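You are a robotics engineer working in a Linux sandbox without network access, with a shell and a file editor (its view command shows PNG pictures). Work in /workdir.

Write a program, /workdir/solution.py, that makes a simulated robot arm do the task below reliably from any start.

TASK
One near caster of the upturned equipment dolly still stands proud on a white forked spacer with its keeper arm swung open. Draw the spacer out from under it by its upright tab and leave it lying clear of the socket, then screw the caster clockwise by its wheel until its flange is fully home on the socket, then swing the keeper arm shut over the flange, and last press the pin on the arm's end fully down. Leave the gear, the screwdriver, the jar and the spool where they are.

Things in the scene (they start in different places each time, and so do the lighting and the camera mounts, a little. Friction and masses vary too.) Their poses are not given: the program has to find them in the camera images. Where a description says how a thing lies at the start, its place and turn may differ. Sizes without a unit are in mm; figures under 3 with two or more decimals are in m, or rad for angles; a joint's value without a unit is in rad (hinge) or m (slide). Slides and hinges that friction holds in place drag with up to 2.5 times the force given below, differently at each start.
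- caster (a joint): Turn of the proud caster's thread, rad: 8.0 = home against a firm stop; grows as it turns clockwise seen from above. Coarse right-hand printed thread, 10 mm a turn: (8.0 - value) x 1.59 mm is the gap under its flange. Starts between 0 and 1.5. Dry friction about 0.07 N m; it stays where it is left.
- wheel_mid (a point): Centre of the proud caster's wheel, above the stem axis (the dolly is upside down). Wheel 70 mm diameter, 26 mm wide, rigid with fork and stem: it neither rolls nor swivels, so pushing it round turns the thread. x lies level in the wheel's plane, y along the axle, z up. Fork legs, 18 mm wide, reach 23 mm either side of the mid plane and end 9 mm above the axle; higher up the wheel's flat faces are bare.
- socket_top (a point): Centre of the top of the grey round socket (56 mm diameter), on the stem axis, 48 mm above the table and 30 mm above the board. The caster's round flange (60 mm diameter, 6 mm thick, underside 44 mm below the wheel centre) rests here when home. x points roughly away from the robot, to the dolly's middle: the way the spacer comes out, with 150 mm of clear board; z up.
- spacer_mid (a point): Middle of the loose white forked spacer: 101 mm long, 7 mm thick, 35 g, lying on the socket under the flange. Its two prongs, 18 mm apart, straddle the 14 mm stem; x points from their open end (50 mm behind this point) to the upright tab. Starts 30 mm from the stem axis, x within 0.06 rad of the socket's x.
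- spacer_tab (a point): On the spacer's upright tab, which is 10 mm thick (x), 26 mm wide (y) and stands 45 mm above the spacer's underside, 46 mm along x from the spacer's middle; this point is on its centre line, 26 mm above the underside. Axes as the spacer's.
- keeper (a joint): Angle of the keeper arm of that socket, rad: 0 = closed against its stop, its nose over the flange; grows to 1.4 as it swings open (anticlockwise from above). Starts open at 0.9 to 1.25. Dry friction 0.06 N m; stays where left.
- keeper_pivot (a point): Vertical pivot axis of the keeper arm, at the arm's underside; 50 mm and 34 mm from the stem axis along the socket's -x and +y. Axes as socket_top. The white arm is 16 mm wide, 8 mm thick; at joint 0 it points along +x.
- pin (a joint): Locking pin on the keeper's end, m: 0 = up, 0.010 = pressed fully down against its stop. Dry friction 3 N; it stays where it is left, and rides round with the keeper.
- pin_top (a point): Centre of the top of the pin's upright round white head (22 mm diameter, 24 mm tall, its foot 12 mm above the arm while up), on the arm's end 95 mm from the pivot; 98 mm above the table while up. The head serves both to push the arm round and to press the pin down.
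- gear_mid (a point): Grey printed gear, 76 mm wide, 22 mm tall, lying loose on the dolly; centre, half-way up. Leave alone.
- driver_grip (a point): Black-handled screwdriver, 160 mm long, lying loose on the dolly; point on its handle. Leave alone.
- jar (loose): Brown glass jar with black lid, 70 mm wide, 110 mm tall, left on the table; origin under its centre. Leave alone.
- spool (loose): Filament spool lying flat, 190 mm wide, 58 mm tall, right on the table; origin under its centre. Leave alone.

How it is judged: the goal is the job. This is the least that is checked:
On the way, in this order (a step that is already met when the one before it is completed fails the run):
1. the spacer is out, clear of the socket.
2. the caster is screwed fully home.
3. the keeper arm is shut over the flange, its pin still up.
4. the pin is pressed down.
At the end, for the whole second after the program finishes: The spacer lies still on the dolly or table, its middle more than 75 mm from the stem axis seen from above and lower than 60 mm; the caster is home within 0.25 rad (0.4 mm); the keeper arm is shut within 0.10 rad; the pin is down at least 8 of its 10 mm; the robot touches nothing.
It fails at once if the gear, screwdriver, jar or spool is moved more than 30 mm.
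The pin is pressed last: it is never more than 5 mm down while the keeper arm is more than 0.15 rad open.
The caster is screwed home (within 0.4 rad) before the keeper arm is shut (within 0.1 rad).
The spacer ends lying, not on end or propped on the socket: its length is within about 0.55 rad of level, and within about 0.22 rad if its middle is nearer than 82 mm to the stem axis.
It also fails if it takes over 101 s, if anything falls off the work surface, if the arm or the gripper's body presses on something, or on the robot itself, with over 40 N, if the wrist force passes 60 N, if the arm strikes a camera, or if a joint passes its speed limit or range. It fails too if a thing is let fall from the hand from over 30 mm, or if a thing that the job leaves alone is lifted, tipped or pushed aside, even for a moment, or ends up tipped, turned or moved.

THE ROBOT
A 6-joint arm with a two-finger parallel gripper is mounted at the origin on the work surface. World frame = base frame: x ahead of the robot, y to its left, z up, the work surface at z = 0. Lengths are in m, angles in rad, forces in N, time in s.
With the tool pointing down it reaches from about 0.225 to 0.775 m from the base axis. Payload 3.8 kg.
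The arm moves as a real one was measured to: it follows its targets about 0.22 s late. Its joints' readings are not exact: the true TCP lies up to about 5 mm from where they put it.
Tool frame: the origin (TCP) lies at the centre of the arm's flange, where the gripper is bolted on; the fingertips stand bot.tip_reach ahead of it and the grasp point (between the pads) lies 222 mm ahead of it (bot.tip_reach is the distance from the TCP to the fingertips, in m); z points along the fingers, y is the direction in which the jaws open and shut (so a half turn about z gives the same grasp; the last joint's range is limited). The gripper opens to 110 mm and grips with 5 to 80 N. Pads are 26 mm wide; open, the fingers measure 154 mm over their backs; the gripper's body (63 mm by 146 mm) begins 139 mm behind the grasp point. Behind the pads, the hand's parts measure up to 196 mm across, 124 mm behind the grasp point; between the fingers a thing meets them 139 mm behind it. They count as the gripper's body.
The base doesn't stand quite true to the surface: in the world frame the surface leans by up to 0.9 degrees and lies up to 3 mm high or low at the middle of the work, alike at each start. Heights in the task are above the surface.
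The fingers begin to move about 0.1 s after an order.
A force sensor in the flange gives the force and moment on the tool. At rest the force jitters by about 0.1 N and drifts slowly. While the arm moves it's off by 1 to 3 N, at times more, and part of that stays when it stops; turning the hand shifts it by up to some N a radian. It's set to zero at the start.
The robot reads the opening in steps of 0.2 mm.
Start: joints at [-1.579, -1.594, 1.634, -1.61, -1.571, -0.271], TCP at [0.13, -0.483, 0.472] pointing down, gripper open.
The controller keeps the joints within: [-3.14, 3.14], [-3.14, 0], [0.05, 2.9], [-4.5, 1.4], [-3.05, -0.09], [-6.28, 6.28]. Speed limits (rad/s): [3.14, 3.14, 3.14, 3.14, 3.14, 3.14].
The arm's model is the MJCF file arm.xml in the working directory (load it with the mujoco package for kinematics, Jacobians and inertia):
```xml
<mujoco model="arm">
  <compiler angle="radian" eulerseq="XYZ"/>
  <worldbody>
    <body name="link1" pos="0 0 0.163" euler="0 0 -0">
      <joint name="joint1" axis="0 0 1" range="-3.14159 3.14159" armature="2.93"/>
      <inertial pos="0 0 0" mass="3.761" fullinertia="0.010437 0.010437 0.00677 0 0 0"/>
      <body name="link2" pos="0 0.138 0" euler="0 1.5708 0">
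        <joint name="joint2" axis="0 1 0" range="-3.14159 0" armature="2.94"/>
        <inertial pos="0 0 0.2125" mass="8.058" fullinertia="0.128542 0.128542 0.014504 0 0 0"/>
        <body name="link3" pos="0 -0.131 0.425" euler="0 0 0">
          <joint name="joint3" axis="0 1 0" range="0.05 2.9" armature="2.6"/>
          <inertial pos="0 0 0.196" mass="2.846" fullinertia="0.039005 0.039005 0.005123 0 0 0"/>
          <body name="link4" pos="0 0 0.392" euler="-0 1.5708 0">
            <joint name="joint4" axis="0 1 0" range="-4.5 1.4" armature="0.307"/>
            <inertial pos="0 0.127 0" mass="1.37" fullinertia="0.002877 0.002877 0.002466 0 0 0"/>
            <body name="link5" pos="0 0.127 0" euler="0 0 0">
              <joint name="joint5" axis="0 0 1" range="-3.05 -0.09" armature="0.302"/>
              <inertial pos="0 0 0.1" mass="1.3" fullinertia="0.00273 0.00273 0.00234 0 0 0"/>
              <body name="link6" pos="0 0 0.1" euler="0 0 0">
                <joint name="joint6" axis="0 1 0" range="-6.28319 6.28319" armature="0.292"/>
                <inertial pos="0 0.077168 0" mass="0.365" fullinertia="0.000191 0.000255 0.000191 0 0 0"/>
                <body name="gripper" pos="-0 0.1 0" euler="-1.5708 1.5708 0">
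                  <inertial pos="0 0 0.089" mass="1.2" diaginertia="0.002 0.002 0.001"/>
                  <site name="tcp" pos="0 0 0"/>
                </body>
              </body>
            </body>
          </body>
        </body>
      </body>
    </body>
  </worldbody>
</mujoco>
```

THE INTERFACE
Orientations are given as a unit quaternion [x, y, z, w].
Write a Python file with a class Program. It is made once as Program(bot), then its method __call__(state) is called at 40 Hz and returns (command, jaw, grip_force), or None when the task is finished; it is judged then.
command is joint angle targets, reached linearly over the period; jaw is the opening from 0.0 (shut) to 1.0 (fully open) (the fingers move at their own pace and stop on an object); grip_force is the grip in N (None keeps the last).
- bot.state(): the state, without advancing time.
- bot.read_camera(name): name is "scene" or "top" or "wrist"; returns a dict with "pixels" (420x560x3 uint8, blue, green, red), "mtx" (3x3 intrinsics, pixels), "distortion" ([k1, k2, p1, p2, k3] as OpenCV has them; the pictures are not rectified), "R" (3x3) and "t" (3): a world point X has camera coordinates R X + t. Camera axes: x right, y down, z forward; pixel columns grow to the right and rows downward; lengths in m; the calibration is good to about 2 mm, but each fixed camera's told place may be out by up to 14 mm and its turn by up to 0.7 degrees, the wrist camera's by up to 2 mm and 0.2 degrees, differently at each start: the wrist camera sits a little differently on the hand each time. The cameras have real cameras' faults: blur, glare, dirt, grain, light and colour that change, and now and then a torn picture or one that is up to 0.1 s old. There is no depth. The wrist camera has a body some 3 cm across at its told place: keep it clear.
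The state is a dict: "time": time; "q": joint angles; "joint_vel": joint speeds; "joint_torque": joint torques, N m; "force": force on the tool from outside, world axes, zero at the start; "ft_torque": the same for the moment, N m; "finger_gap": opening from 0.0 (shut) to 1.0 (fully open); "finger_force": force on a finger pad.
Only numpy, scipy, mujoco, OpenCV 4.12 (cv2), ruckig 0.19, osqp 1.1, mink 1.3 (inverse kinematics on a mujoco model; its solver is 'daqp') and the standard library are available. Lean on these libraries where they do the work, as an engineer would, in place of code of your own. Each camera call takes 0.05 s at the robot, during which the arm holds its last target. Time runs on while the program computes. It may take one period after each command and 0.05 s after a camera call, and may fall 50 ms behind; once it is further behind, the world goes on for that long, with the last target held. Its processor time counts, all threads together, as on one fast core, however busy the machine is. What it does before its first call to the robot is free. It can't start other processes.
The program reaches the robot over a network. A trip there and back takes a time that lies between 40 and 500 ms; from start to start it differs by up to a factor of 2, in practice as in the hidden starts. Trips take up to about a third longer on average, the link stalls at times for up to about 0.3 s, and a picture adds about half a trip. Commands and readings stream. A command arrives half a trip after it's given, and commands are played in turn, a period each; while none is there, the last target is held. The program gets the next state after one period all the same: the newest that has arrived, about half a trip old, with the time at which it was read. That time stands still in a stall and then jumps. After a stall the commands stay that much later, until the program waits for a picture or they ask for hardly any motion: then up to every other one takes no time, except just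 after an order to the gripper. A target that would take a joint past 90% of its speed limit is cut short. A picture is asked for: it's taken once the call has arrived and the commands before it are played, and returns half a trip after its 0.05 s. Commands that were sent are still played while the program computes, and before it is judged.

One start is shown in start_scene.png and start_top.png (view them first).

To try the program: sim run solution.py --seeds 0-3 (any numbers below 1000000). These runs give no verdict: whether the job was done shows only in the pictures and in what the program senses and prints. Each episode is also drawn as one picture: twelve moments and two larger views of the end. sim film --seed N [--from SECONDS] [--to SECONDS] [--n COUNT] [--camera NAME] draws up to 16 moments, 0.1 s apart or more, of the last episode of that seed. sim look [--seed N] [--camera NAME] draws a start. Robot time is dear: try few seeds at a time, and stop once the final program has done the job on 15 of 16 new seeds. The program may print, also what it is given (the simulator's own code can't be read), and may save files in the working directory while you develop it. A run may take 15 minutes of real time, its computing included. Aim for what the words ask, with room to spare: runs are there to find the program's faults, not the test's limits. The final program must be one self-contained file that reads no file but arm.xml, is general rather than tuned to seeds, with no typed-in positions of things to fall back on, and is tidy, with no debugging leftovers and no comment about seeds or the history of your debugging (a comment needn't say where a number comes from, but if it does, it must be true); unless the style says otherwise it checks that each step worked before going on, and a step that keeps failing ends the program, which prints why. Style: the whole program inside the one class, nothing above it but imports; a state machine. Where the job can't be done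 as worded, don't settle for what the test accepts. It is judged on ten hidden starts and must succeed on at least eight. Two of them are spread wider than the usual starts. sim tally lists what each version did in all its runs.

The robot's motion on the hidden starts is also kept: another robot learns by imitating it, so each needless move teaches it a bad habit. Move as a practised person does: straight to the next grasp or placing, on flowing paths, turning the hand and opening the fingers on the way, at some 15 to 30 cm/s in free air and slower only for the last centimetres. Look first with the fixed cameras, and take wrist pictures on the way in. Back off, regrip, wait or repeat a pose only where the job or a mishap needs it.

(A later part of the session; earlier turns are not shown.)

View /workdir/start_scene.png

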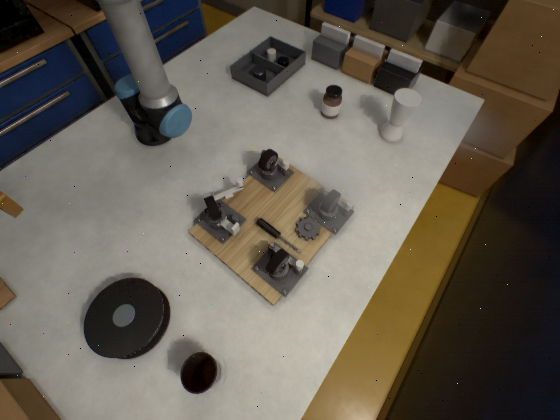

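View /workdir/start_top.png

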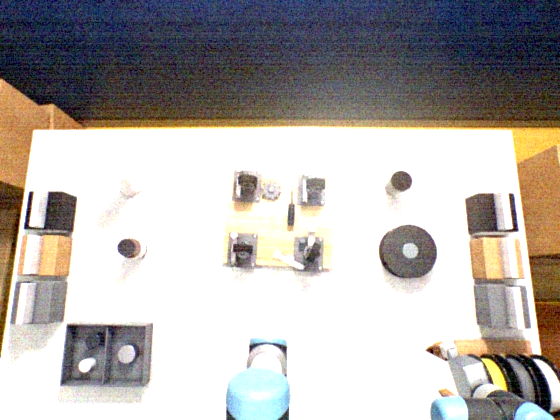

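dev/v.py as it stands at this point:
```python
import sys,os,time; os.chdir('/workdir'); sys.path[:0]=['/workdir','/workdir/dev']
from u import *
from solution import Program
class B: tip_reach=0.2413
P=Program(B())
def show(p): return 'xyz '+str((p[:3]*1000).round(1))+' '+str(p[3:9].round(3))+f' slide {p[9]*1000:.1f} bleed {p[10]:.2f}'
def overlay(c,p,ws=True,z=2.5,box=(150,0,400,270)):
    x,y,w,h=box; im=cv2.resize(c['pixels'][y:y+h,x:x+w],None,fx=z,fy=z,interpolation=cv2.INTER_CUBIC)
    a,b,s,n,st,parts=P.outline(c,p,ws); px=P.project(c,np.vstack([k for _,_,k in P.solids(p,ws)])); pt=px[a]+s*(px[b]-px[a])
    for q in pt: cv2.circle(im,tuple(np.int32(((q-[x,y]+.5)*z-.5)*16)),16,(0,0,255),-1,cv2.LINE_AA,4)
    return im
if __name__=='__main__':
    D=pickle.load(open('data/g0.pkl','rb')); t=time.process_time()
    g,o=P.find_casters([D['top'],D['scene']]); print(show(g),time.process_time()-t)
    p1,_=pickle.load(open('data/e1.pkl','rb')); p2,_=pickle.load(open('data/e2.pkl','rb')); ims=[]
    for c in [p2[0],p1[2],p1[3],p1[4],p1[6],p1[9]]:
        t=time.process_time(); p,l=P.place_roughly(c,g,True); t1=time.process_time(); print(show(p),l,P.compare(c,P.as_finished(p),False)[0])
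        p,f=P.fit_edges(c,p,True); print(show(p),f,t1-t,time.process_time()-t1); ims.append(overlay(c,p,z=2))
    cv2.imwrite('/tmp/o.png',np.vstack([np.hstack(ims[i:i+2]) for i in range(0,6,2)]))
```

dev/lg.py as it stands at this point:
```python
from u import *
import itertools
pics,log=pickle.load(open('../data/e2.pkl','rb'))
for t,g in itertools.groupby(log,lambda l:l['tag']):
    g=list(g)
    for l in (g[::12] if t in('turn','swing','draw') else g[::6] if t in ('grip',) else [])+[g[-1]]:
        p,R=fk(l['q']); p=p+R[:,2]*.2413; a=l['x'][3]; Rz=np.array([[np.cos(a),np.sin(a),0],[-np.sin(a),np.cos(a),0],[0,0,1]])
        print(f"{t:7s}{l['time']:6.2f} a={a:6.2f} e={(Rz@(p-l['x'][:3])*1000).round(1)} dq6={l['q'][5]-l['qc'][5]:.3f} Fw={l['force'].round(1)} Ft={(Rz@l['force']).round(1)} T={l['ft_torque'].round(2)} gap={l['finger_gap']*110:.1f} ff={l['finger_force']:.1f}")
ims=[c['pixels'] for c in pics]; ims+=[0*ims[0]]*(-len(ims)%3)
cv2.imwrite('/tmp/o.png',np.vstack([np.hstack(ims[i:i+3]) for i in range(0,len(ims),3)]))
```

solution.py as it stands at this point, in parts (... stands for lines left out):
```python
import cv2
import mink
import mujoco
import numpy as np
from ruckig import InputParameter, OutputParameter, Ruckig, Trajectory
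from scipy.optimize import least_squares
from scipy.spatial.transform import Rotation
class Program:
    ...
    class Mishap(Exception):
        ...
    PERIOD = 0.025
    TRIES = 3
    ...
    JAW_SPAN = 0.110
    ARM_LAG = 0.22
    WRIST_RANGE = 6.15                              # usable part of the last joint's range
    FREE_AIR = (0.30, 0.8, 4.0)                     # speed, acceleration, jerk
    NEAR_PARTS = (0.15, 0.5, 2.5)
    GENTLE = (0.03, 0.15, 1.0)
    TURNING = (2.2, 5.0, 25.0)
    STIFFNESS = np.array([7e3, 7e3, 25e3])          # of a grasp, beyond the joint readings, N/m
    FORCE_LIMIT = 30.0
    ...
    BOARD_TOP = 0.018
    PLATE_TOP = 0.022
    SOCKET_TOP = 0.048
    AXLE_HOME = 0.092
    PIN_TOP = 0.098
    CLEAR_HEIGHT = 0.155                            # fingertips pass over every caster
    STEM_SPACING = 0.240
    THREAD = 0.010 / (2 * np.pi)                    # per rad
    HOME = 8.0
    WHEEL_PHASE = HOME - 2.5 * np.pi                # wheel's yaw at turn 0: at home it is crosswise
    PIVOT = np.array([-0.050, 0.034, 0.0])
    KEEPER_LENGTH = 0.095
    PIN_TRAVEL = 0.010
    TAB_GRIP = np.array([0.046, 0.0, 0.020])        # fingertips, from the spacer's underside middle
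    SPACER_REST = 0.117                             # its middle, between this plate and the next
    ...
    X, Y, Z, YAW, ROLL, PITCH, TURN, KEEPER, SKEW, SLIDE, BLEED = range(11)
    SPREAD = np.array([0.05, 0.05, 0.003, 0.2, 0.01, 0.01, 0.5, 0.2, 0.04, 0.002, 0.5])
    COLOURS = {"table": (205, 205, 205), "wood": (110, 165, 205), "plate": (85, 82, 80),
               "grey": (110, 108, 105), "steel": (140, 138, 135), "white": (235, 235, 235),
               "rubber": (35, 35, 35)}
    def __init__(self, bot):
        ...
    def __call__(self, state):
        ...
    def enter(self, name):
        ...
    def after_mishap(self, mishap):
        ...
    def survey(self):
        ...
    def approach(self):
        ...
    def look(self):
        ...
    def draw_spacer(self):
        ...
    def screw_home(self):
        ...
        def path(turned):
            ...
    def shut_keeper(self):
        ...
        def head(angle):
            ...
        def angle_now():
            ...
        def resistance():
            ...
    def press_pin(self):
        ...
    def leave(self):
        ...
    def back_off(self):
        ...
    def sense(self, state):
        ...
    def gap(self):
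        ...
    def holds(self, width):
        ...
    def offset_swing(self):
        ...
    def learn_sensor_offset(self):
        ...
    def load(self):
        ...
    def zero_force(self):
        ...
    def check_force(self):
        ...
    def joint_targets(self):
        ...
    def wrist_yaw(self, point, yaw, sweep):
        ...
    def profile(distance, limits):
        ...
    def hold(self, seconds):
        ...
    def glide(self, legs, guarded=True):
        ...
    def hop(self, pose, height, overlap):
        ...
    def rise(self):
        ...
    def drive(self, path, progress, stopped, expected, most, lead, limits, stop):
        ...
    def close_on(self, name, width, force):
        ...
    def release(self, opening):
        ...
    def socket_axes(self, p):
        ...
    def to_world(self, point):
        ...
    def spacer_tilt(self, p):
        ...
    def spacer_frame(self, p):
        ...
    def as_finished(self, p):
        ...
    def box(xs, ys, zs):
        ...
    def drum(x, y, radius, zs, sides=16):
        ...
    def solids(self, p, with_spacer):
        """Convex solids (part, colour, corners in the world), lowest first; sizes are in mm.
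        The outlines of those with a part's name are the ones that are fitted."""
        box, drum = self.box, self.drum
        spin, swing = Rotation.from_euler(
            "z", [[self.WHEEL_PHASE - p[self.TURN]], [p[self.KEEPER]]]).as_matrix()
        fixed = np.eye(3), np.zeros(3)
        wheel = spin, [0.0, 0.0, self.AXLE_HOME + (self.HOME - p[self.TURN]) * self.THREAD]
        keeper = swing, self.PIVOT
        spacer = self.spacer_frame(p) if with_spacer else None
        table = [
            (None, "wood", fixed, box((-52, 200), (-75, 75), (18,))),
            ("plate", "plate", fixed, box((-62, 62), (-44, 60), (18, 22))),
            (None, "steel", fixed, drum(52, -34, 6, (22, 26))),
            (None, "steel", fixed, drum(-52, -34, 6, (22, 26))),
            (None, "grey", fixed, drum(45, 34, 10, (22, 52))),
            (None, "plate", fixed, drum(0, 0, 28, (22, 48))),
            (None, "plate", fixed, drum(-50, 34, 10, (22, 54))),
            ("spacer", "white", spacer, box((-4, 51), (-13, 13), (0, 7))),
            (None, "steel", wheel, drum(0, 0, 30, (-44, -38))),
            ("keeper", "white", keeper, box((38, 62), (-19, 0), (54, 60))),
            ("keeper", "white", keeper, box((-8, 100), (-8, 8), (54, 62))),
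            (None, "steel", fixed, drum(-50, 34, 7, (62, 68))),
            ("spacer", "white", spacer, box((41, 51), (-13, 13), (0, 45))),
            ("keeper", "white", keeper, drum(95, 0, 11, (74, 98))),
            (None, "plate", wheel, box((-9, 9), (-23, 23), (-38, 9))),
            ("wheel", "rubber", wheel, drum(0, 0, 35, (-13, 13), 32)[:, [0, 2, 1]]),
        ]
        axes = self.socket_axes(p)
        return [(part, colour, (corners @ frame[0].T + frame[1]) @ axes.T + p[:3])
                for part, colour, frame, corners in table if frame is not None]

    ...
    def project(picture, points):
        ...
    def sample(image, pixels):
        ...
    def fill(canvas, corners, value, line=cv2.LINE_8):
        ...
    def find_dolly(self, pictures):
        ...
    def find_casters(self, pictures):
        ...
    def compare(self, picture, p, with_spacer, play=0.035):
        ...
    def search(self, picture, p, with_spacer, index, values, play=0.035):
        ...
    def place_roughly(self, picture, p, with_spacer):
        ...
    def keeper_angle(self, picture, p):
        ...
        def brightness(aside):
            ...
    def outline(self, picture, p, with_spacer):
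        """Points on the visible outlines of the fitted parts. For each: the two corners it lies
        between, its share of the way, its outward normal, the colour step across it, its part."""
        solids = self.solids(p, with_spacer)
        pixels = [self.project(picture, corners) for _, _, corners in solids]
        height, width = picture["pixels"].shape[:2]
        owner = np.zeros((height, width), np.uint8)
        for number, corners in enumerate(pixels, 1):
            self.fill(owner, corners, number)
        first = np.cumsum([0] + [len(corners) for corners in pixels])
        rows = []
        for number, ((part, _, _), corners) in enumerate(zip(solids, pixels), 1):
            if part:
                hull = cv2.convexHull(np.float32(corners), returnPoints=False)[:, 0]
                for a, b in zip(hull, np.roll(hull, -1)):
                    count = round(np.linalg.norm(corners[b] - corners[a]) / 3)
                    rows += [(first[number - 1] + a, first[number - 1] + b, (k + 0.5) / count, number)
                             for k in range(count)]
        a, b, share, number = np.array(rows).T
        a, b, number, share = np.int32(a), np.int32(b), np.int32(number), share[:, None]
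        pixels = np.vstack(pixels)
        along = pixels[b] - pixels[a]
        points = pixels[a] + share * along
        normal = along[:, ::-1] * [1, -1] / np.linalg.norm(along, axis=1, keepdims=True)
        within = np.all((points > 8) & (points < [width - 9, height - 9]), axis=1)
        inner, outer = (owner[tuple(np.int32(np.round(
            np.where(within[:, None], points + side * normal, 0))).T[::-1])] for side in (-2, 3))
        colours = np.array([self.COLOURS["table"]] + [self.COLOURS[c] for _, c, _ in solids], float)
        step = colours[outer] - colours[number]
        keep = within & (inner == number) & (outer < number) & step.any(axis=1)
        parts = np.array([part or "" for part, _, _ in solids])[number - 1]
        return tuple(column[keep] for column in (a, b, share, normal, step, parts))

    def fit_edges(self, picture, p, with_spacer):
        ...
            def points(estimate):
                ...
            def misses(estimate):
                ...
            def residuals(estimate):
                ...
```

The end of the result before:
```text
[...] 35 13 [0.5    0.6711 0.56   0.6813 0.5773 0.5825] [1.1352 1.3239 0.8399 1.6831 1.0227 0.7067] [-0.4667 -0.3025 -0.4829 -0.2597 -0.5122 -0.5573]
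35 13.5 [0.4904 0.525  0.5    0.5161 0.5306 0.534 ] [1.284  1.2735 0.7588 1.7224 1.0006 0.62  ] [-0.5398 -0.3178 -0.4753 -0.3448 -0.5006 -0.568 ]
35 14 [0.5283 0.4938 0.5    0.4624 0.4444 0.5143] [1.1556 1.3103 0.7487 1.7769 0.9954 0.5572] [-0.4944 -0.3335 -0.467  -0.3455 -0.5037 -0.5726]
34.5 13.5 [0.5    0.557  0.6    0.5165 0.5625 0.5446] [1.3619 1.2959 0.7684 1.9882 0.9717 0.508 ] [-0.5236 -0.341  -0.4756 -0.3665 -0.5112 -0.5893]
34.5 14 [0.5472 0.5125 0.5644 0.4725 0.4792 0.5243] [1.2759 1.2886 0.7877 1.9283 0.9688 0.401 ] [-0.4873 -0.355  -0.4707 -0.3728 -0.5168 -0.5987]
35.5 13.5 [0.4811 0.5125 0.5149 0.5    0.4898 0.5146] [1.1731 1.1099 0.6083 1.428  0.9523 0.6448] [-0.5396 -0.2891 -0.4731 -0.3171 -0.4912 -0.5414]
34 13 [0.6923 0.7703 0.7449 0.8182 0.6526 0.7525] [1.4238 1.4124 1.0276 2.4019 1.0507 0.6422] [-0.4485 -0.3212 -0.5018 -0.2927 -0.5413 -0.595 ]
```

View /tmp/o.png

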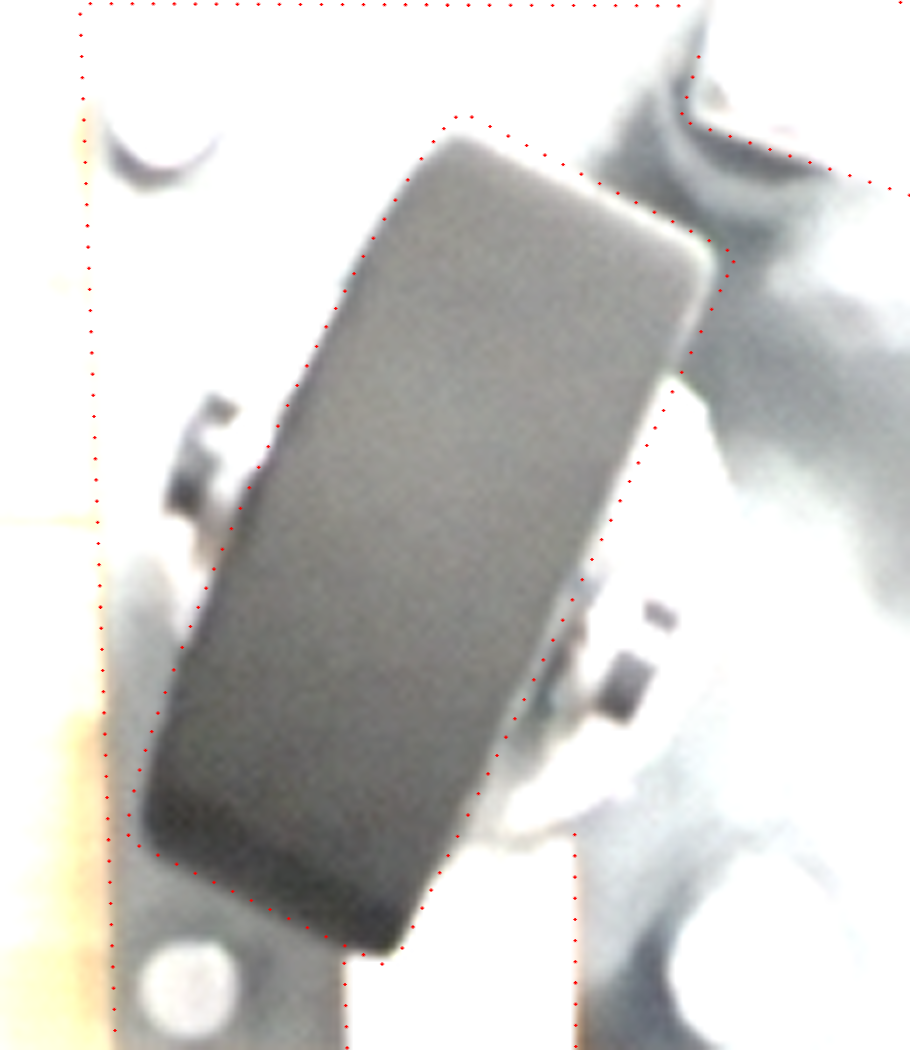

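```bash
cd /workdir; python - <<'E'
s=open('solution.py').read()
s=s.replace('''            ("wheel", "rubber", wheel, drum(0, 0, 35, (-13, 13), 32)[:, [0, 2, 1]]),''','''            ("wheel", "rubber", wheel, tyre[:, [0, 2, 1]]),''')
s=s.replace('''        table = [
''','''        tyre = np.vstack([drum(0, 0, 35, (-10, 10), 28), drum(0, 0, 32, (-13, 13), 28)])
        table = [
''')
s=s.replace('''                    count = round(np.linalg.norm(corners[b] - corners[a]) / 3)''','''                    count = round(np.linalg.norm(corners[b] - corners[a]) / 3)''')
open('solution.py','w').write(s)
E
cat > dev/tail.py <<'E'

import pickle, hashlib
_P=Program
class Program(_P):
    def __init__(s,bot):
        s._pics=[]; s._log=[]
        class W:
            tip_reach=bot.tip_reach
            def read_camera(_,n):
                c=bot.read_camera(n); s._pics.append(dict(c,name=n,guess=None if s.caster is None else s.caster.copy())); return c
        super().__init__(W())
    def __call__(s,st):
        r=super().__call__(st)
        s._log.append(dict(st,state=s.state,goal=s.goal.copy(),hand=s.hand.copy(),load=s.load(),tz=st['ft_torque'][2]-s.torque_zero,opening=s.opening,caster=None if s.caster is None else s.caster.copy(),qc=s.commanded.q.copy()))
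        if r is None:
            n=hashlib.md5(s._pics[0]['t'].tobytes()).hexdigest()[:6]; print('LOG',n)
            pickle.dump((s._pics,s._log),open(f'data/r_{n}.pkl','wb'))
        return r
E
cat > dev/go.sh <<'E'
cd /workdir; cat solution.py dev/tail.py > dev/logged.py; sim run dev/logged.py --seeds $1 | tee /tmp/out.txt
python dev/sum.py $(grep -o 'LOG .*' /tmp/out.txt | cut -c5-)
E
cat > dev/sum.py <<'E'
from v import *
import itertools
ims=[]
for n in sys.argv[1:]:
    pics,log=pickle.load(open(f'data/r_{n}.pkl','rb')); print('==',n)
    w=[c for c in pics if c['name']=='wrist']
    if w:
        c=w[0]; p,l=P.place_roughly(c,c['guess'],True); l2=P.compare(c,P.as_finished(p),False)[0]; p,f=P.fit_edges(c,p,True)
        print(' coarse err',((c['guess']-p)[:2]*1000).round(1),round((c['guess']-p)[3],3),show(p),f'like {l:.2f}/{l2:.2f}',np.array(list(f.values())).round(2)); ims.append(overlay(c,p,z=1.4))
    for t,g in itertools.groupby(log,lambda l:l['state']):
        g=list(g); L=np.array([l['load'] for l in g]); e=g[-1]
        if t in('survey','approach','look','end'): print(f" {t} {g[0]['time']:.1f}",end='\n' if t in('look','end') else ''); continue
        print(f" {t:8s} {g[0]['time']:.1f}-{e['time']:.1f} Fxy {np.linalg.norm(L[:,:2],axis=1).max():.1f} Fz {L[:,2].min():.1f}..{L[:,2].max():.1f} tz {max(l['tz'] for l in g):.2f} q6 {e['q'][5]:.2f} gapmin {min(l['finger_gap'] for l in g)*110:.1f} dxy {((e['caster']-g[0]['caster'])[:2]*1000).round(1)} turn {e['caster'][6]:.2f} k {e['caster'][7]:.3f}")
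if ims:
    ims+=[0*ims[0]]*(-len(ims)%3); cv2.imwrite('/tmp/o.png',np.vstack([np.hstack(ims[i:i+3]) for i in range(0,len(ims),3)]))
E
bash dev/go.sh 1-3
```

```text
seed 1: ran (23.2 s, 0.25 s of it while the program computed)
  peaks (forces smoothed over 0.04 s; joint_speed as a share of its limit): {'wrist_N': 20.74, 'joint_speed': 0.7}
  printed:
    Done: spacer out, caster home, keeper shut, pin down.
    LOG bd133c
seed 2: ran (36.12 s, 0.51 s of it while the program computed)
  peaks (forces smoothed over 0.04 s; joint_speed as a share of its limit): {'wrist_N': 52.49, 'joint_speed': 0.7}
  printed:
    'pin' failed at 20.2 s: the pin stuck after 1.4 mm. Trying again.
    'pin' failed at 28.7 s: the pin stuck after 0.8 mm. Trying again.
    Giving up: 'pin' failed 3 times: the pin stuck after 1.0 mm.
    LOG f8a00e
seed 3: ran (22.74 s, 0.28 s of it while the program computed)
  peaks (forces smoothed over 0.04 s; joint_speed as a share of its limit): {'wrist_N': 19.95, 'joint_speed': 0.7}
  printed:
    Done: spacer out, caster home, keeper shut, pin down.
    LOG 20803b
seed 1 drawn, picture: /workdir/pics/film_6_1.png
seed 2 drawn, picture: /workdir/pics/film_6_2.png
seed 3 drawn, picture: /workdir/pics/film_6_3.png
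3 run
== bd133c
 coarse err [-6.8  8.7] 0.004 xyz [497.9 -28.9   0.7] [ 0.646  0.005 -0.008  1.091  1.091  0.046] slide -0.5 bleed -0.56 like 0.87/0.65 [0.82 0.51 0.98]
 survey 0.0 approach 0.7 look 3.6
 spacer   4.5-8.3 Fxy 2.0 Fz -1.6..5.4 tz 0.01 q6 -3.93 gapmin 23.9 dxy [0. 0.] turn 1.09 k 1.091
 screw    8.4-15.2 Fxy 8.1 Fz -2.7..7.6 tz 0.61 q6 3.80 gapmin 23.9 dxy [-1.3 -0.5] turn 8.00 k 1.091
 keeper   15.2-18.6 Fxy 5.7 Fz -1.4..1.1 tz 0.70 q6 5.18 gapmin 22.0 dxy [0. 0.] turn 8.00 k 1.091
 pin      18.7-20.8 Fxy 15.4 Fz -3.3..16.7 tz 0.04 q6 5.20 gapmin 18.6 dxy [0. 0.] turn 8.00 k 0.000
 leave    20.8-21.7 Fxy 8.1 Fz -1.5..19.6 tz 0.03 q6 5.20 gapmin 18.6 dxy [0. 0.] turn 8.00 k 0.000
 end 21.7
== f8a00e
 coarse err [0.7 5. ] 0.078 xyz [595.5 112.9   1.5] [-0.028  0.005 -0.003  1.381  0.856 -0.012] slide -0.2 bleed -0.49 like 0.88/0.63 [0.86 0.75 0.8 ]
 survey 0.0 approach 0.6 look 3.9
 spacer   4.7-8.3 Fxy 6.3 Fz -1.1..7.9 tz 0.02 q6 -3.14 gapmin 23.9 dxy [0. 0.] turn 1.38 k 0.856
 screw    8.3-14.9 Fxy 11.7 Fz -1.8..10.0 tz 0.74 q6 4.77 gapmin 23.9 dxy [-1.5 -1.2] turn 8.00 k 0.856
 keeper   15.0-19.0 Fxy 4.2 Fz -7.4..11.9 tz 0.82 q6 2.91 gapmin 22.0 dxy [0. 0.] turn 8.00 k 0.856
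 pin      19.2-20.2 Fxy 15.6 Fz -6.1..9.3 tz 0.03 q6 2.96 gapmin 17.9 dxy [0. 0.] turn 8.00 k 0.000
 back off 20.2-21.2 Fxy 15.5 Fz -8.4..40.9 tz 0.02 q6 2.96 gapmin 17.9 dxy [0. 0.] turn 8.00 k 0.000
 approach 21.2 look 24.6
 keeper   25.4-27.6 Fxy 5.3 Fz -1.3..1.1 tz 0.01 q6 -3.32 gapmin 22.0 dxy [0. 0.] turn 8.00 k 0.008
 pin      27.6-28.7 Fxy 16.3 Fz -0.5..9.2 tz 0.06 q6 -3.31 gapmin 17.9 dxy [0. 0.] turn 8.00 k 0.000
 back off 28.7-29.7 Fxy 15.3 Fz -2.1..45.1 tz 0.05 q6 -3.31 gapmin 17.9 dxy [0. 0.] turn 8.00 k 0.000
 approach 29.7 look 30.4
 keeper   31.3-33.5 Fxy 5.2 Fz -0.8..1.3 tz 0.02 q6 -3.32 gapmin 22.0 dxy [0. 0.] turn 8.00 k 0.008
 pin      33.5-34.5 Fxy 12.9 Fz 0.4..5.2 tz 0.04 q6 -3.31 gapmin 17.9 dxy [0. 0.] turn 8.00 k 0.000
 end 34.6
== 20803b
 coarse err [ 1.  -1.7] 0.06 xyz [ 463.1 -177.9   -0.4] [-0.41   0.001  0.001  0.875  1.071  0.05 ] slide 0.1 bleed -0.51 like 0.83/0.59 [0.46 0.67 0.82]
 survey 0.0 approach 0.7 look 3.2
 spacer   4.0-7.9 Fxy 2.3 Fz -1.1..5.8 tz 0.01 q6 -3.35 gapmin 23.9 dxy [0. 0.] turn 0.88 k 1.071
 screw    7.9-14.7 Fxy 3.7 Fz -1.8..7.1 tz 0.74 q6 4.54 gapmin 23.9 dxy [-0.5 -0.3] turn 8.00 k 1.071
 keeper   14.7-18.2 Fxy 5.2 Fz -1.6..1.8 tz 0.80 q6 5.90 gapmin 22.0 dxy [0. 0.] turn 8.00 k 1.071
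 pin      18.2-20.3 Fxy 18.4 Fz -1.9..16.5 tz 0.11 q6 5.92 gapmin 18.6 dxy [0. 0.] turn 8.00 k 0.000
 leave    20.4-21.2 Fxy 8.2 Fz -1.7..18.9 tz 0.11 q6 5.92 gapmin 18.6 dxy [0. 0.] turn 8.00 k 0.000
 end 21.2
```

View /workdir/pics/film_6_2.png

```bash
cd /workdir; cat > dev/tr.py <<'E'
from v import *
pics,log=pickle.load(open(f'data/r_{sys.argv[1]}.pkl','rb')); t0,t1,k=map(float,sys.argv[2:5])
for l in [l for l in log if t0<=l['time']<=t1][::int(k)]:
    p=l['caster']; R=P.socket_axes(p); f=lambda x:(R.T@(x[:3]-p[:3])*1000).round(1)
    print(f"{l['state']:7s}{l['time']:6.2f} goal {f(l['goal'])} {l['goal'][3]-p[3]:.2f} hand {f(l['hand'])} {l['hand'][3]-p[3]:.2f} F {(R.T@l['load']).round(1)} tz {l['tz']:.2f} op {l['opening']*1000:.0f} gap {l['finger_gap']*110:.1f} ff {l['finger_force']:.0f}")
w=[c['pixels'] for c in pics if c['name']=='wrist']; cv2.imwrite('/tmp/p.png',np.hstack(w))
E
python dev/tr.py f8a00e 15.5 21 3; python dev/tr.py bd133c 18 21.5 4;python dev/tr.py f8a00e 0 0 1
```

View /tmp/p.png

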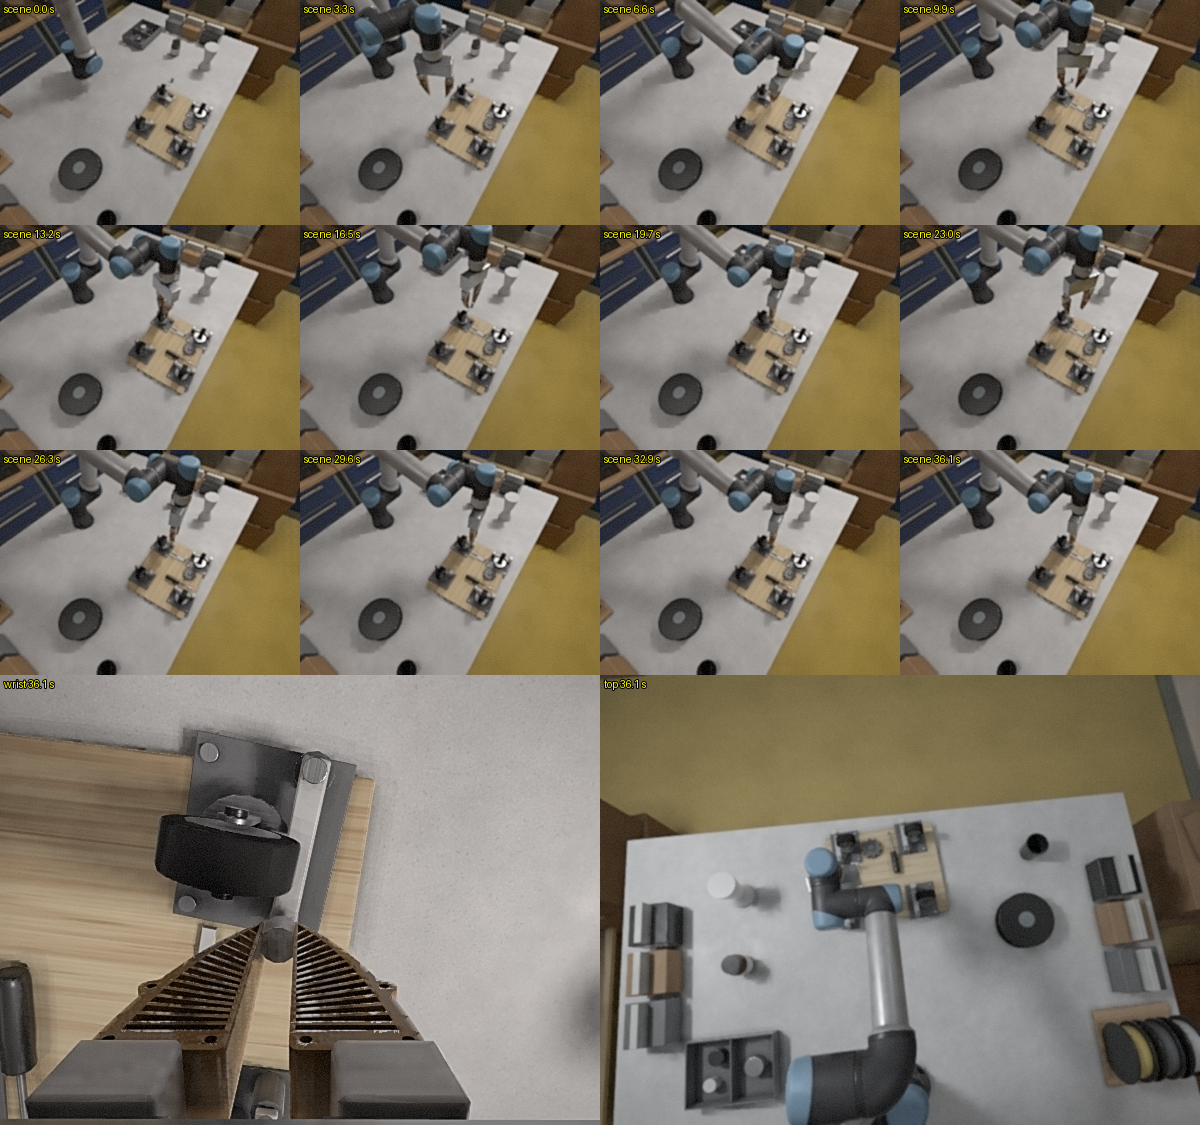

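```text
keeper  15.50 goal [  1.1   9.4 138.8] -1.43 hand [ -0.    0.7 114.4] -1.65 F [-1.   0.2 -0.5] tz 0.00 op 56 gap 55.9 ff 0
keeper  15.57 goal [  1.7  14.1 138.9] -1.30 hand [  0.1   1.  119. ] -1.64 F [-1.   0.1 -0.1] tz 0.00 op 56 gap 55.9 ff 0
keeper  15.66 goal [  2.3  19.8 138.9] -1.16 hand [  0.3   2.1 126.1] -1.62 F [-0.3 -0.3 -0.3] tz -0.00 op 56 gap 55.9 ff 0
keeper  15.72 goal [  3.   25.9 138.9] -0.99 hand [  0.6   3.6 130.6] -1.58 F [-0.3 -0.6  0.2] tz -0.01 op 56 gap 55.9 ff 0
keeper  15.80 goal [  3.8  32.2 138.8] -0.83 hand [  0.9   6.1 134.3] -1.51 F [-0.5  0.1  0.8] tz -0.01 op 56 gap 55.9 ff 0
keeper  15.87 goal [  4.5  38.5 138.8] -0.66 hand [  1.3   9.1 136.3] -1.43 F [-0.8 -0.3  0.5] tz -0.01 op 56 gap 55.9 ff 0
keeper  15.96 goal [  5.3  44.8 138.8] -0.50 hand [  1.8  14.5 137.7] -1.29 F [ 0.7 -0.8  0.7] tz -0.01 op 56 gap 55.9 ff 0
keeper  16.02 goal [  6.   51.1 138.7] -0.33 hand [  2.4  19.1 138.3] -1.17 F [-0.2 -1.   0.2] tz -0.01 op 56 gap 55.9 ff 0
keeper  16.09 goal [  6.7  57.4 138.7] -0.17 hand [  2.9  24.1 138.5] -1.04 F [-1.   0.4  0.3] tz -0.01 op 56 gap 55.9 ff 0
keeper  16.18 goal [  7.5  63.7 138.7] -0.00 hand [  3.7  30.6 138.7] -0.87 F [-1.2 -0.8 -0.4] tz -0.02 op 56 gap 55.9 ff 0
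keeper  16.25 goal [  8.2  70.  138.6] 0.16 hand [  4.4  36.5 138.7] -0.72 F [-0.8 -1.   0.2] tz -0.02 op 56 gap 55.9 ff 0
keeper  16.32 goal [  8.9  76.3 138.6] 0.33 hand [  5.   41.9 138.7] -0.58 F [-0.8 -0.8  0.3] tz -0.02 op 56 gap 55.9 ff 0
keeper  16.39 goal [  9.7  82.6 138.6] 0.49 hand [  5.7  48.  138.7] -0.41 F [-0.4 -1.7 -0.1] tz -0.02 op 56 gap 55.9 ff 0
keeper  16.48 goal [ 10.4  88.6 138.5] 0.65 hand [  6.6  55.6 138.7] -0.21 F [-0.7 -1.9  0. ] tz -0.02 op 56 gap 55.9 ff 0
keeper  16.56 goal [ 11.   94.1 138.5] 0.79 hand [  7.4  61.9 138.7] -0.05 F [-0.9 -1.9 -0.1] tz -0.02 op 56 gap 55.9 ff 0
keeper  16.62 goal [ 11.5  98.5 138.3] 0.91 hand [  7.9  66.8 138.7] 0.08 F [-1.3 -0.7 -0.9] tz -0.02 op 56 gap 55.9 ff 0
keeper  16.71 goal [ 11.9 101.9 137. ] 1.00 hand [  8.8  74.4 138.6] 0.28 F [-1.6 -1.4 -0.6] tz -0.02 op 56 gap 55.9 ff 0
keeper  16.77 goal [ 12.2 104.2 133.7] 1.06 hand [  9.5  79.9 138.6] 0.42 F [-1.6 -1.3 -0.5] tz -0.02 op 56 gap 55.9 ff 0
keeper  16.79 goal [ 12.3 105.5 127.6] 1.09 hand [  9.6  81.3 138.6] 0.46 F [-0.9 -1.5 -0.5] tz -0.01 op 56 gap 55.9 ff 0
keeper  16.79 goal [ 12.4 105.9 119.4] 1.10 hand [  9.6  81.3 138.6] 0.46 F [-0.9 -1.5 -0.5] tz -0.01 op 56 gap 55.9 ff 0
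keeper  17.01 goal [ 12.3 105.9 110.1] 1.11 hand [ 11.4  96.1 137.8] 0.84 F [ 0.4 -0.6 -0.4] tz 0.01 op 56 gap 55.9 ff 0
keeper  17.07 goal [ 12.3 105.9 100.7] 1.11 hand [ 11.6  98.9 137.2] 0.92 F [ 0.1 -0.4  0.3] tz 0.01 op 56 gap 55.9 ff 0
keeper  17.16 goal [ 12.3 105.8  92.4] 1.11 hand [ 11.9 101.3 135.9] 0.98 F [-1.5 -1.   0.9] tz -0.00 op 56 gap 55.9 ff 0
keeper  17.19 goal [ 12.3 105.8  86.1] 1.11 hand [ 12.1 102.2 134.9] 1.00 F [-1.  -1.2  0.5] tz 0.00 op 56 gap 55.9 ff 0
keeper  17.31 goal [ 12.3 105.8  82.6] 1.11 hand [ 12.4 104.3 128.1] 1.06 F [-0.4 -0.4  1. ] tz 0.01 op 56 gap 55.9 ff 0
keeper  17.38 goal [ 12.3 105.8  81.2] 1.11 hand [ 12.5 105.1 121.3] 1.08 F [-0.9 -0.   0.6] tz 0.01 op 56 gap 55.9 ff 0
keeper  17.46 goal [ 12.3 105.8  81. ] 1.11 hand [ 12.5 105.5 113.4] 1.09 F [-0.4 -0.7 -0.7] tz 0.01 op 56 gap 55.9 ff 0
keeper  17.52 goal [ 12.3 105.8  81. ] 1.11 hand [ 12.5 105.6 106. ] 1.10 F [-0.8 -0.3  0.1] tz 0.01 op 22 gap 55.9 ff 0
keeper  17.60 goal [ 12.3 105.8  81. ] 1.11 hand [ 12.6 105.8  98.4] 1.10 F [-0.3 -0.7  7.6] tz 0.01 op 22 gap 55.9 ff 3
keeper  17.68 goal [ 12.3 105.7  81. ] 1.11 hand [ 12.6 105.9  91.7] 1.10 F [ 0.2  0.2 -0.6] tz 0.00 op 22 gap 55.9 ff 3
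keeper  17.76 goal [ 12.9 105.2  81. ] 1.10 hand [ 12.9 106.1  88. ] 1.11 F [ 1.3 -1.  -4. ] tz 0.00 op 22 gap 56.1 ff 0
keeper  17.82 goal [ 14.7 103.5  81. ] 1.07 hand [ 12.4 105.8  85. ] 1.11 F [ 1.3 -0.  -7.2] tz -0.01 op 22 gap 55.4 ff 0
keeper  17.91 goal [18.4 99.9 81. ] 1.02 hand [ 12.1 105.9  82.7] 1.11 F [-0.9  0.2 -4.6] tz 0.01 op 22 gap 32.2 ff 1
keeper  17.96 goal [23.7 94.  81. ] 0.93 hand [ 12.1 105.8  82.1] 1.11 F [-0.8  0.  -5.1] tz 0.00 op 22 gap 25.6 ff 1
keeper  18.05 goal [29.6 85.9 81. ] 0.83 hand [ 12.2 105.7  81.5] 1.10 F [-0.4  0.2 -4.6] tz 0.00 op 22 gap 22.5 ff 1
keeper  18.12 goal [35.1 76.3 81. ] 0.71 hand [ 12.6 105.4  81.3] 1.10 F [-0.5  0.7 -4.7] tz 0.01 op 22 gap 22.1 ff 1
keeper  18.18 goal [39.5 66.  81. ] 0.59 hand [ 13.6 104.5  81.2] 1.08 F [-0.5  0.6 -4.6] tz 0.01 op 22 gap 22.1 ff 1
keeper  18.27 goal [42.5 55.4 81. ] 0.48 hand [ 16.5 101.6  81.2] 1.04 F [-0.7  1.6 -4.6] tz 0.01 op 22 gap 22.0 ff 1
keeper  18.34 goal [44.3 45.9 81. ] 0.38 hand [19.9 98.  81.2] 0.99 F [ 0.1  1.1 -5.3] tz 0.00 op 22 gap 22.0 ff 1
keeper  18.40 goal [44.9 38.5 81. ] 0.30 hand [23.5 93.6 81.2] 0.93 F [-0.6  1.6 -5.5] tz -0.01 op 22 gap 22.0 ff 1
keeper  18.51 goal [45.  33.8 81. ] 0.25 hand [30.7 82.7 81.2] 0.79 F [ 1.1  3.5 -6.3] tz -0.02 op 22 gap 22.0 ff 1
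keeper  18.57 goal [45.  31.7 81. ] 0.23 hand [34.8 74.7 81.1] 0.69 F [ 1.3  3.7 -6.8] tz -0.04 op 22 gap 22.0 ff 1
keeper  18.66 goal [45.  31.2 81. ] 0.22 hand [39.  64.1 81.1] 0.57 F [ 2.   2.1 -5.3] tz -0.03 op 22 gap 22.0 ff 1
keeper  18.73 goal [45.  31.2 81. ] 0.22 hand [41.6 54.8 81.1] 0.47 F [ 2.5  2.9 -6.2] tz -0.04 op 22 gap 22.0 ff 1
keeper  18.80 goal [45.  31.2 81. ] 0.22 hand [43.1 47.6 81.1] 0.39 F [ 2.1  2.3 -5.5] tz -0.04 op 22 gap 22.0 ff 1
keeper  18.88 goal [45.  31.2 81. ] 0.22 hand [44.1 41.2 81.1] 0.33 F [ 1.1  1.6 -6.8] tz -0.05 op 22 gap 22.0 ff 1
keeper  18.95 goal [45.  31.2 81. ] 0.22 hand [44.5 36.9 81.1] 0.28 F [ 0.8  2.2 -6.5] tz -0.04 op 22 gap 22.0 ff 1
keeper  18.97 goal [45.  31.2 81. ] 0.22 hand [44.6 36.2 81. ] 0.27 F [ 0.6  2.2 -6.6] tz -0.03 op 22 gap 22.0 ff 1
keeper  18.97 goal [45.  31.2 81. ] 0.22 hand [44.6 36.2 81. ] 0.27 F [ 0.6  2.2 -6.6] tz -0.03 op 22 gap 22.0 ff 1
pin     19.18 goal [45.  31.2 81. ] 0.22 hand [44.7 32.6 81. ] 0.23 F [-0.7  5.9 -6.2] tz -0.03 op 0 gap 22.1 ff 3
pin     19.23 goal [44.9 31.5 81. ] 0.22 hand [44.7 32.5 81. ] 0.23 F [-0.6  6.3 -6. ] tz -0.04 op 0 gap 22.1 ff 3
pin     19.33 goal [44.8 32.2 81. ] 0.22 hand [44.7 32.4 81. ] 0.22 F [-0.7  7.1 -5.9] tz -0.02 op 0 gap 22.1 ff 3
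pin     19.38 goal [44.7 33.1 81. ] 0.22 hand [44.7 32.3 81. ] 0.22 F [-0.5  7.2 -6.1] tz -0.04 op 0 gap 22.1 ff 3
pin     19.48 goal [44.6 33.7 81. ] 0.22 hand [44.5 33.  81. ] 0.22 F [-1.5 11.3 -5.2] tz -0.02 op 0 gap 17.9 ff 35
pin     19.54 goal [44.6 33.8 81. ] 0.22 hand [44.5 33.1 81. ] 0.22 F [-1.4 11.2 -5.4] tz -0.03 op 0 gap 17.9 ff 35
pin     19.61 goal [44.6 33.8 81. ] 0.22 hand [44.5 33.3 81. ] 0.22 F [-1.5  9.7 -5.5] tz -0.01 op 0 gap 17.9 ff 35
pin     19.71 goal [44.6 33.8 80.7] 0.22 hand [44.5 33.6 81. ] 0.22 F [-1.2  6.5 -5.3] tz -0.01 op 0 gap 17.9 ff 35
pin     19.77 goal [44.6 33.8 79.7] 0.22 hand [44.5 33.8 81. ] 0.22 F [-0.8  4.9 -5.3] tz 0.01 op 0 gap 17.9 ff 35
pin     19.86 goal [44.6 33.8 77.9] 0.22 hand [44.4 33.9 81. ] 0.22 F [-0.9  3.1 -5.6] tz 0.01 op 0 gap 17.9 ff 35
pin     19.93 goal [44.6 33.8 75.7] 0.22 hand [44.4 34.  81. ] 0.22 F [-0.9  2.7 -5.5] tz 0.03 op 0 gap 17.9 ff 35
pin     20.01 goal [44.6 33.8 73.5] 0.22 hand [44.5 34.  80.9] 0.22 F [-1.3  2.1 -3.9] tz 0.02 op 0 gap 17.9 ff 35
pin     20.08 goal [44.6 33.8 71.5] 0.22 hand [44.6 34.1 80.6] 0.22 F [-2.6  1.9  0.5] tz 0.01 op 0 gap 17.9 ff 35
pin     20.14 goal [44.6 33.8 70.1] 0.22 hand [44.7 34.1 80.2] 0.22 F [-4.3  1.7  6.3] tz 0.01 op 0 gap 17.9 ff 35
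back off 20.23 goal [44.9 34.1 79.5] 0.22 hand [45.  34.1 79.3] 0.22 F [-8.4  1.6 18.6] tz 0.02 op 38 gap 17.9 ff 35
back off 20.31 goal [44.9 34.1 79.5] 0.22 hand [45.3 34.1 78.4] 0.22 F [-12.7   0.6  30.9] tz 0.02 op 38 gap 17.9 ff 35
back off 20.37 goal [44.9 34.1 79.6] 0.22 hand [45.5 34.2 77.6] 0.22 F [-14.5   0.8  36. ] tz -0.00 op 38 gap 18.1 ff 35
back off 20.45 goal [44.9 34.1 80.8] 0.22 hand [45.8 34.3 76.9] 0.22 F [-15.1   0.6  40.4] tz -0.00 op 38 gap 18.1 ff 35
back off 20.52 goal [44.9 34.1 84.9] 0.22 hand [45.2 34.2 76.7] 0.22 F [ 0.4 -0.1 -8.4] tz -0.04 op 38 gap 28.7 ff 0
back off 20.59 goal [44.9 34.2 93. ] 0.22 hand [44.8 34.  76.9] 0.22 F [ 1.  -0.1 -6.9] tz -0.03 op 38 gap 35.7 ff 0
back off 20.68 goal [ 44.9  34.2 104.5] 0.22 hand [44.9 34.1 78.2] 0.22 F [ 1.   0.4 -7. ] tz -0.03 op 38 gap 37.6 ff 0
back off 20.75 goal [ 45.   34.3 117.6] 0.22 hand [44.8 34.1 79.3] 0.22 F [ 0.8  0.4 -7.3] tz -0.03 op 38 gap 37.8 ff 0
back off 20.81 goal [ 45.   34.4 130.6] 0.22 hand [44.8 34.1 80.9] 0.22 F [ 0.6  0.2 -7.7] tz -0.03 op 38 gap 38.0 ff 0
back off 20.90 goal [ 45.   34.4 141.9] 0.22 hand [44.7 34.1 86. ] 0.22 F [ 0.3 -0.6 -7.6] tz -0.03 op 38 gap 38.0 ff 0
back off 20.97 goal [ 45.1  34.5 149.8] 0.22 hand [44.8 34.2 92.3] 0.22 F [ 1.6 -0.3 -7.5] tz -0.02 op 38 gap 38.0 ff 0
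keeper  18.00 goal [45. 35. 81.] -2.88 hand [25.7 89.3 81.2] -2.26 F [-0.4  2.2 -0.2] tz -0.05 op 22 gap 22.0 ff 0
keeper  18.10 goal [45.  31.7 81. ] -2.92 hand [33.1 77.1 81.2] -2.41 F [ 0.5  1.4 -0.5] tz -0.06 op 22 gap 22.0 ff 0
keeper  18.19 goal [45.  31.2 81. ] -2.92 hand [38.2 65.2 81.2] -2.55 F [0.5 1.5 0.2] tz -0.07 op 22 gap 22.0 ff 0
keeper  18.30 goal [45.  31.2 81. ] -2.92 hand [42.  51.9 81.1] -2.70 F [ 0.1  1.4 -1. ] tz -0.08 op 22 gap 22.0 ff 0
keeper  18.39 goal [45.  31.2 81. ] -2.92 hand [43.5 43.  80.9] -2.79 F [-0.6  0.3 -0.8] tz -0.07 op 22 gap 22.0 ff 0
keeper  18.50 goal [45.  31.2 81. ] -2.92 hand [44.3 36.4 81. ] -2.86 F [-1.6  1.5  0.3] tz -0.07 op 22 gap 22.0 ff 0
keeper  18.60 goal [45.  31.2 81. ] -2.92 hand [44.6 33.5 80.9] -2.90 F [-2.   3.1  0.1] tz -0.07 op 22 gap 22.0 ff 1
pin     18.68 goal [45.  31.2 81. ] -2.92 hand [44.6 32.9 80.7] -2.91 F [-2.7  5.6  1. ] tz -0.06 op 0 gap 22.1 ff 3
pin     18.79 goal [44.8 31.7 81. ] -2.92 hand [44.6 32.5 80.6] -2.92 F [-3.7  8.5  2.4] tz -0.05 op 0 gap 22.1 ff 4
pin     18.88 goal [44.4 32.8 81. ] -2.92 hand [44.6 32.4 80.6] -2.92 F [-3.9  9.1  2.9] tz -0.04 op 0 gap 22.1 ff 5
pin     18.95 goal [44.1 33.8 81. ] -2.92 hand [44.6 32.4 80.6] -2.92 F [-3.8  9.3  2.8] tz -0.05 op 0 gap 22.1 ff 5
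pin     19.09 goal [44.  34.1 81. ] -2.92 hand [44.4 33.1 80.4] -2.92 F [-5.6 13.7  4.3] tz -0.02 op 0 gap 18.6 ff 35
pin     19.20 goal [44.  34.1 80.9] -2.92 hand [44.4 33.4 80.4] -2.92 F [-4.1 11.1  2.8] tz -0.01 op 0 gap 18.6 ff 35
pin     19.30 goal [44.  34.1 80.1] -2.92 hand [44.3 33.7 80.6] -2.92 F [-2.   6.9 -0. ] tz 0.01 op 0 gap 18.6 ff 35
pin     19.40 goal [44.  34.1 77.9] -2.92 hand [44.2 34.  80.7] -2.92 F [-0.   3.3 -2.2] tz 0.02 op 0 gap 18.6 ff 35
pin     19.51 goal [44.  34.1 75. ] -2.92 hand [44.1 34.2 80.7] -2.92 F [ 0.8  1.5 -3. ] tz 0.03 op 0 gap 18.6 ff 35
pin     19.57 goal [43.9 34.1 72.1] -2.92 hand [44.1 34.2 80.7] -2.92 F [ 0.8  1.2 -2.6] tz 0.03 op 0 gap 18.6 ff 35
pin     19.71 goal [43.9 34.1 70.2] -2.92 hand [44.2 34.2 80.1] -2.92 F [-1.   3.1  5.1] tz 0.03 op 0 gap 18.6 ff 35
pin     19.79 goal [43.9 34.1 69.5] -2.92 hand [44.2 34.2 78.9] -2.92 F [-0.7  2.8  4.8] tz 0.03 op 0 gap 18.6 ff 35
pin     19.89 goal [43.9 34.1 69.5] -2.92 hand [44.2 34.2 76.8] -2.92 F [-0.4  3.4  4.9] tz 0.03 op 0 gap 18.6 ff 35
pin     20.00 goal [43.9 34.1 69.5] -2.92 hand [44.2 34.2 74.2] -2.92 F [-0.2  3.4  5. ] tz 0.03 op 0 gap 18.6 ff 35
pin     20.10 goal [43.9 34.1 69.5] -2.92 hand [44.2 34.2 72.1] -2.92 F [-0.1  3.5  4.5] tz 0.02 op 0 gap 18.6 ff 35
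pin     20.17 goal [43.9 34.1 69.5] -2.92 hand [44.2 34.2 71.2] -2.92 F [0.1 3.5 4.8] tz 0.02 op 0 gap 18.6 ff 35
pin     20.27 goal [43.9 34.1 69.2] -2.92 hand [44.2 34.2 70.4] -2.92 F [-0.1  4.   7.3] tz 0.02 op 0 gap 18.6 ff 35
pin     20.39 goal [43.9 34.1 68.7] -2.92 hand [44.2 34.2 70.2] -2.92 F [-1.   4.5 10.2] tz 0.02 op 0 gap 18.6 ff 35
pin     20.50 goal [43.9 34.1 68.5] -2.92 hand [44.3 34.2 70.1] -2.92 F [-1.4  5.  10.7] tz 0.01 op 0 gap 18.6 ff 35
pin     20.60 goal [43.9 34.1 68.4] -2.92 hand [44.3 34.1 70.1] -2.92 F [-1.7  5.4 11.6] tz 0.02 op 0 gap 18.6 ff 35
pin     20.67 goal [43.9 34.1 68.4] -2.92 hand [44.3 34.1 70. ] -2.92 F [-2.   5.4 13. ] tz 0.02 op 36 gap 18.6 ff 35
leave   20.79 goal [43.9 34.1 68.4] -2.92 hand [44.3 34.1 69.7] -2.92 F [-2.9  6.6 17.5] tz 0.02 op 36 gap 18.6 ff 35
leave   20.90 goal [43.9 34.1 69.7] -2.92 hand [44.4 34.  69.6] -2.92 F [-3.7  6.6 19.2] tz 0.01 op 36 gap 18.6 ff 35
leave   20.99 goal [44.  34.1 76. ] -2.92 hand [44.3 34.  69.4] -2.92 F [ 0.1  0.1 -0.5] tz -0.06 op 36 gap 23.5 ff 0
leave   21.09 goal [44.1 34.1 89.6] -2.92 hand [43.9 34.1 68.5] -2.92 F [-0.5  0.3 -0. ] tz -0.06 op 36 gap 34.5 ff 0
leave   21.21 goal [ 44.3  34.1 108. ] -2.92 hand [43.9 34.1 68.5] -2.92 F [-0.5  0.2  0. ] tz -0.06 op 36 gap 35.9 ff 0
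leave   21.27 goal [ 44.4  34.  127. ] -2.92 hand [43.8 34.1 69.2] -2.92 F [-0.2  0.6 -0.5] tz -0.07 op 36 gap 35.9 ff 0
leave   21.41 goal [ 44.6  34.  142.8] -2.92 hand [43.8 34.2 75.2] -2.92 F [-0.4  0.2 -1.2] tz -0.06 op 36 gap 36.1 ff 0
leave   21.50 goal [ 44.7  34.  151.8] -2.92 hand [44.  34.1 84.5] -2.92 F [-0.7  0.9 -1.5] tz -0.07 op 36 gap 36.1 ff 0
survey   0.00 goal [-495.7 -576.6  231.1] 1.78 hand [-495.7 -576.6  231.1] 1.78 F [0. 0. 0.] tz 0.00 op 110 gap 109.9 ff 0
```

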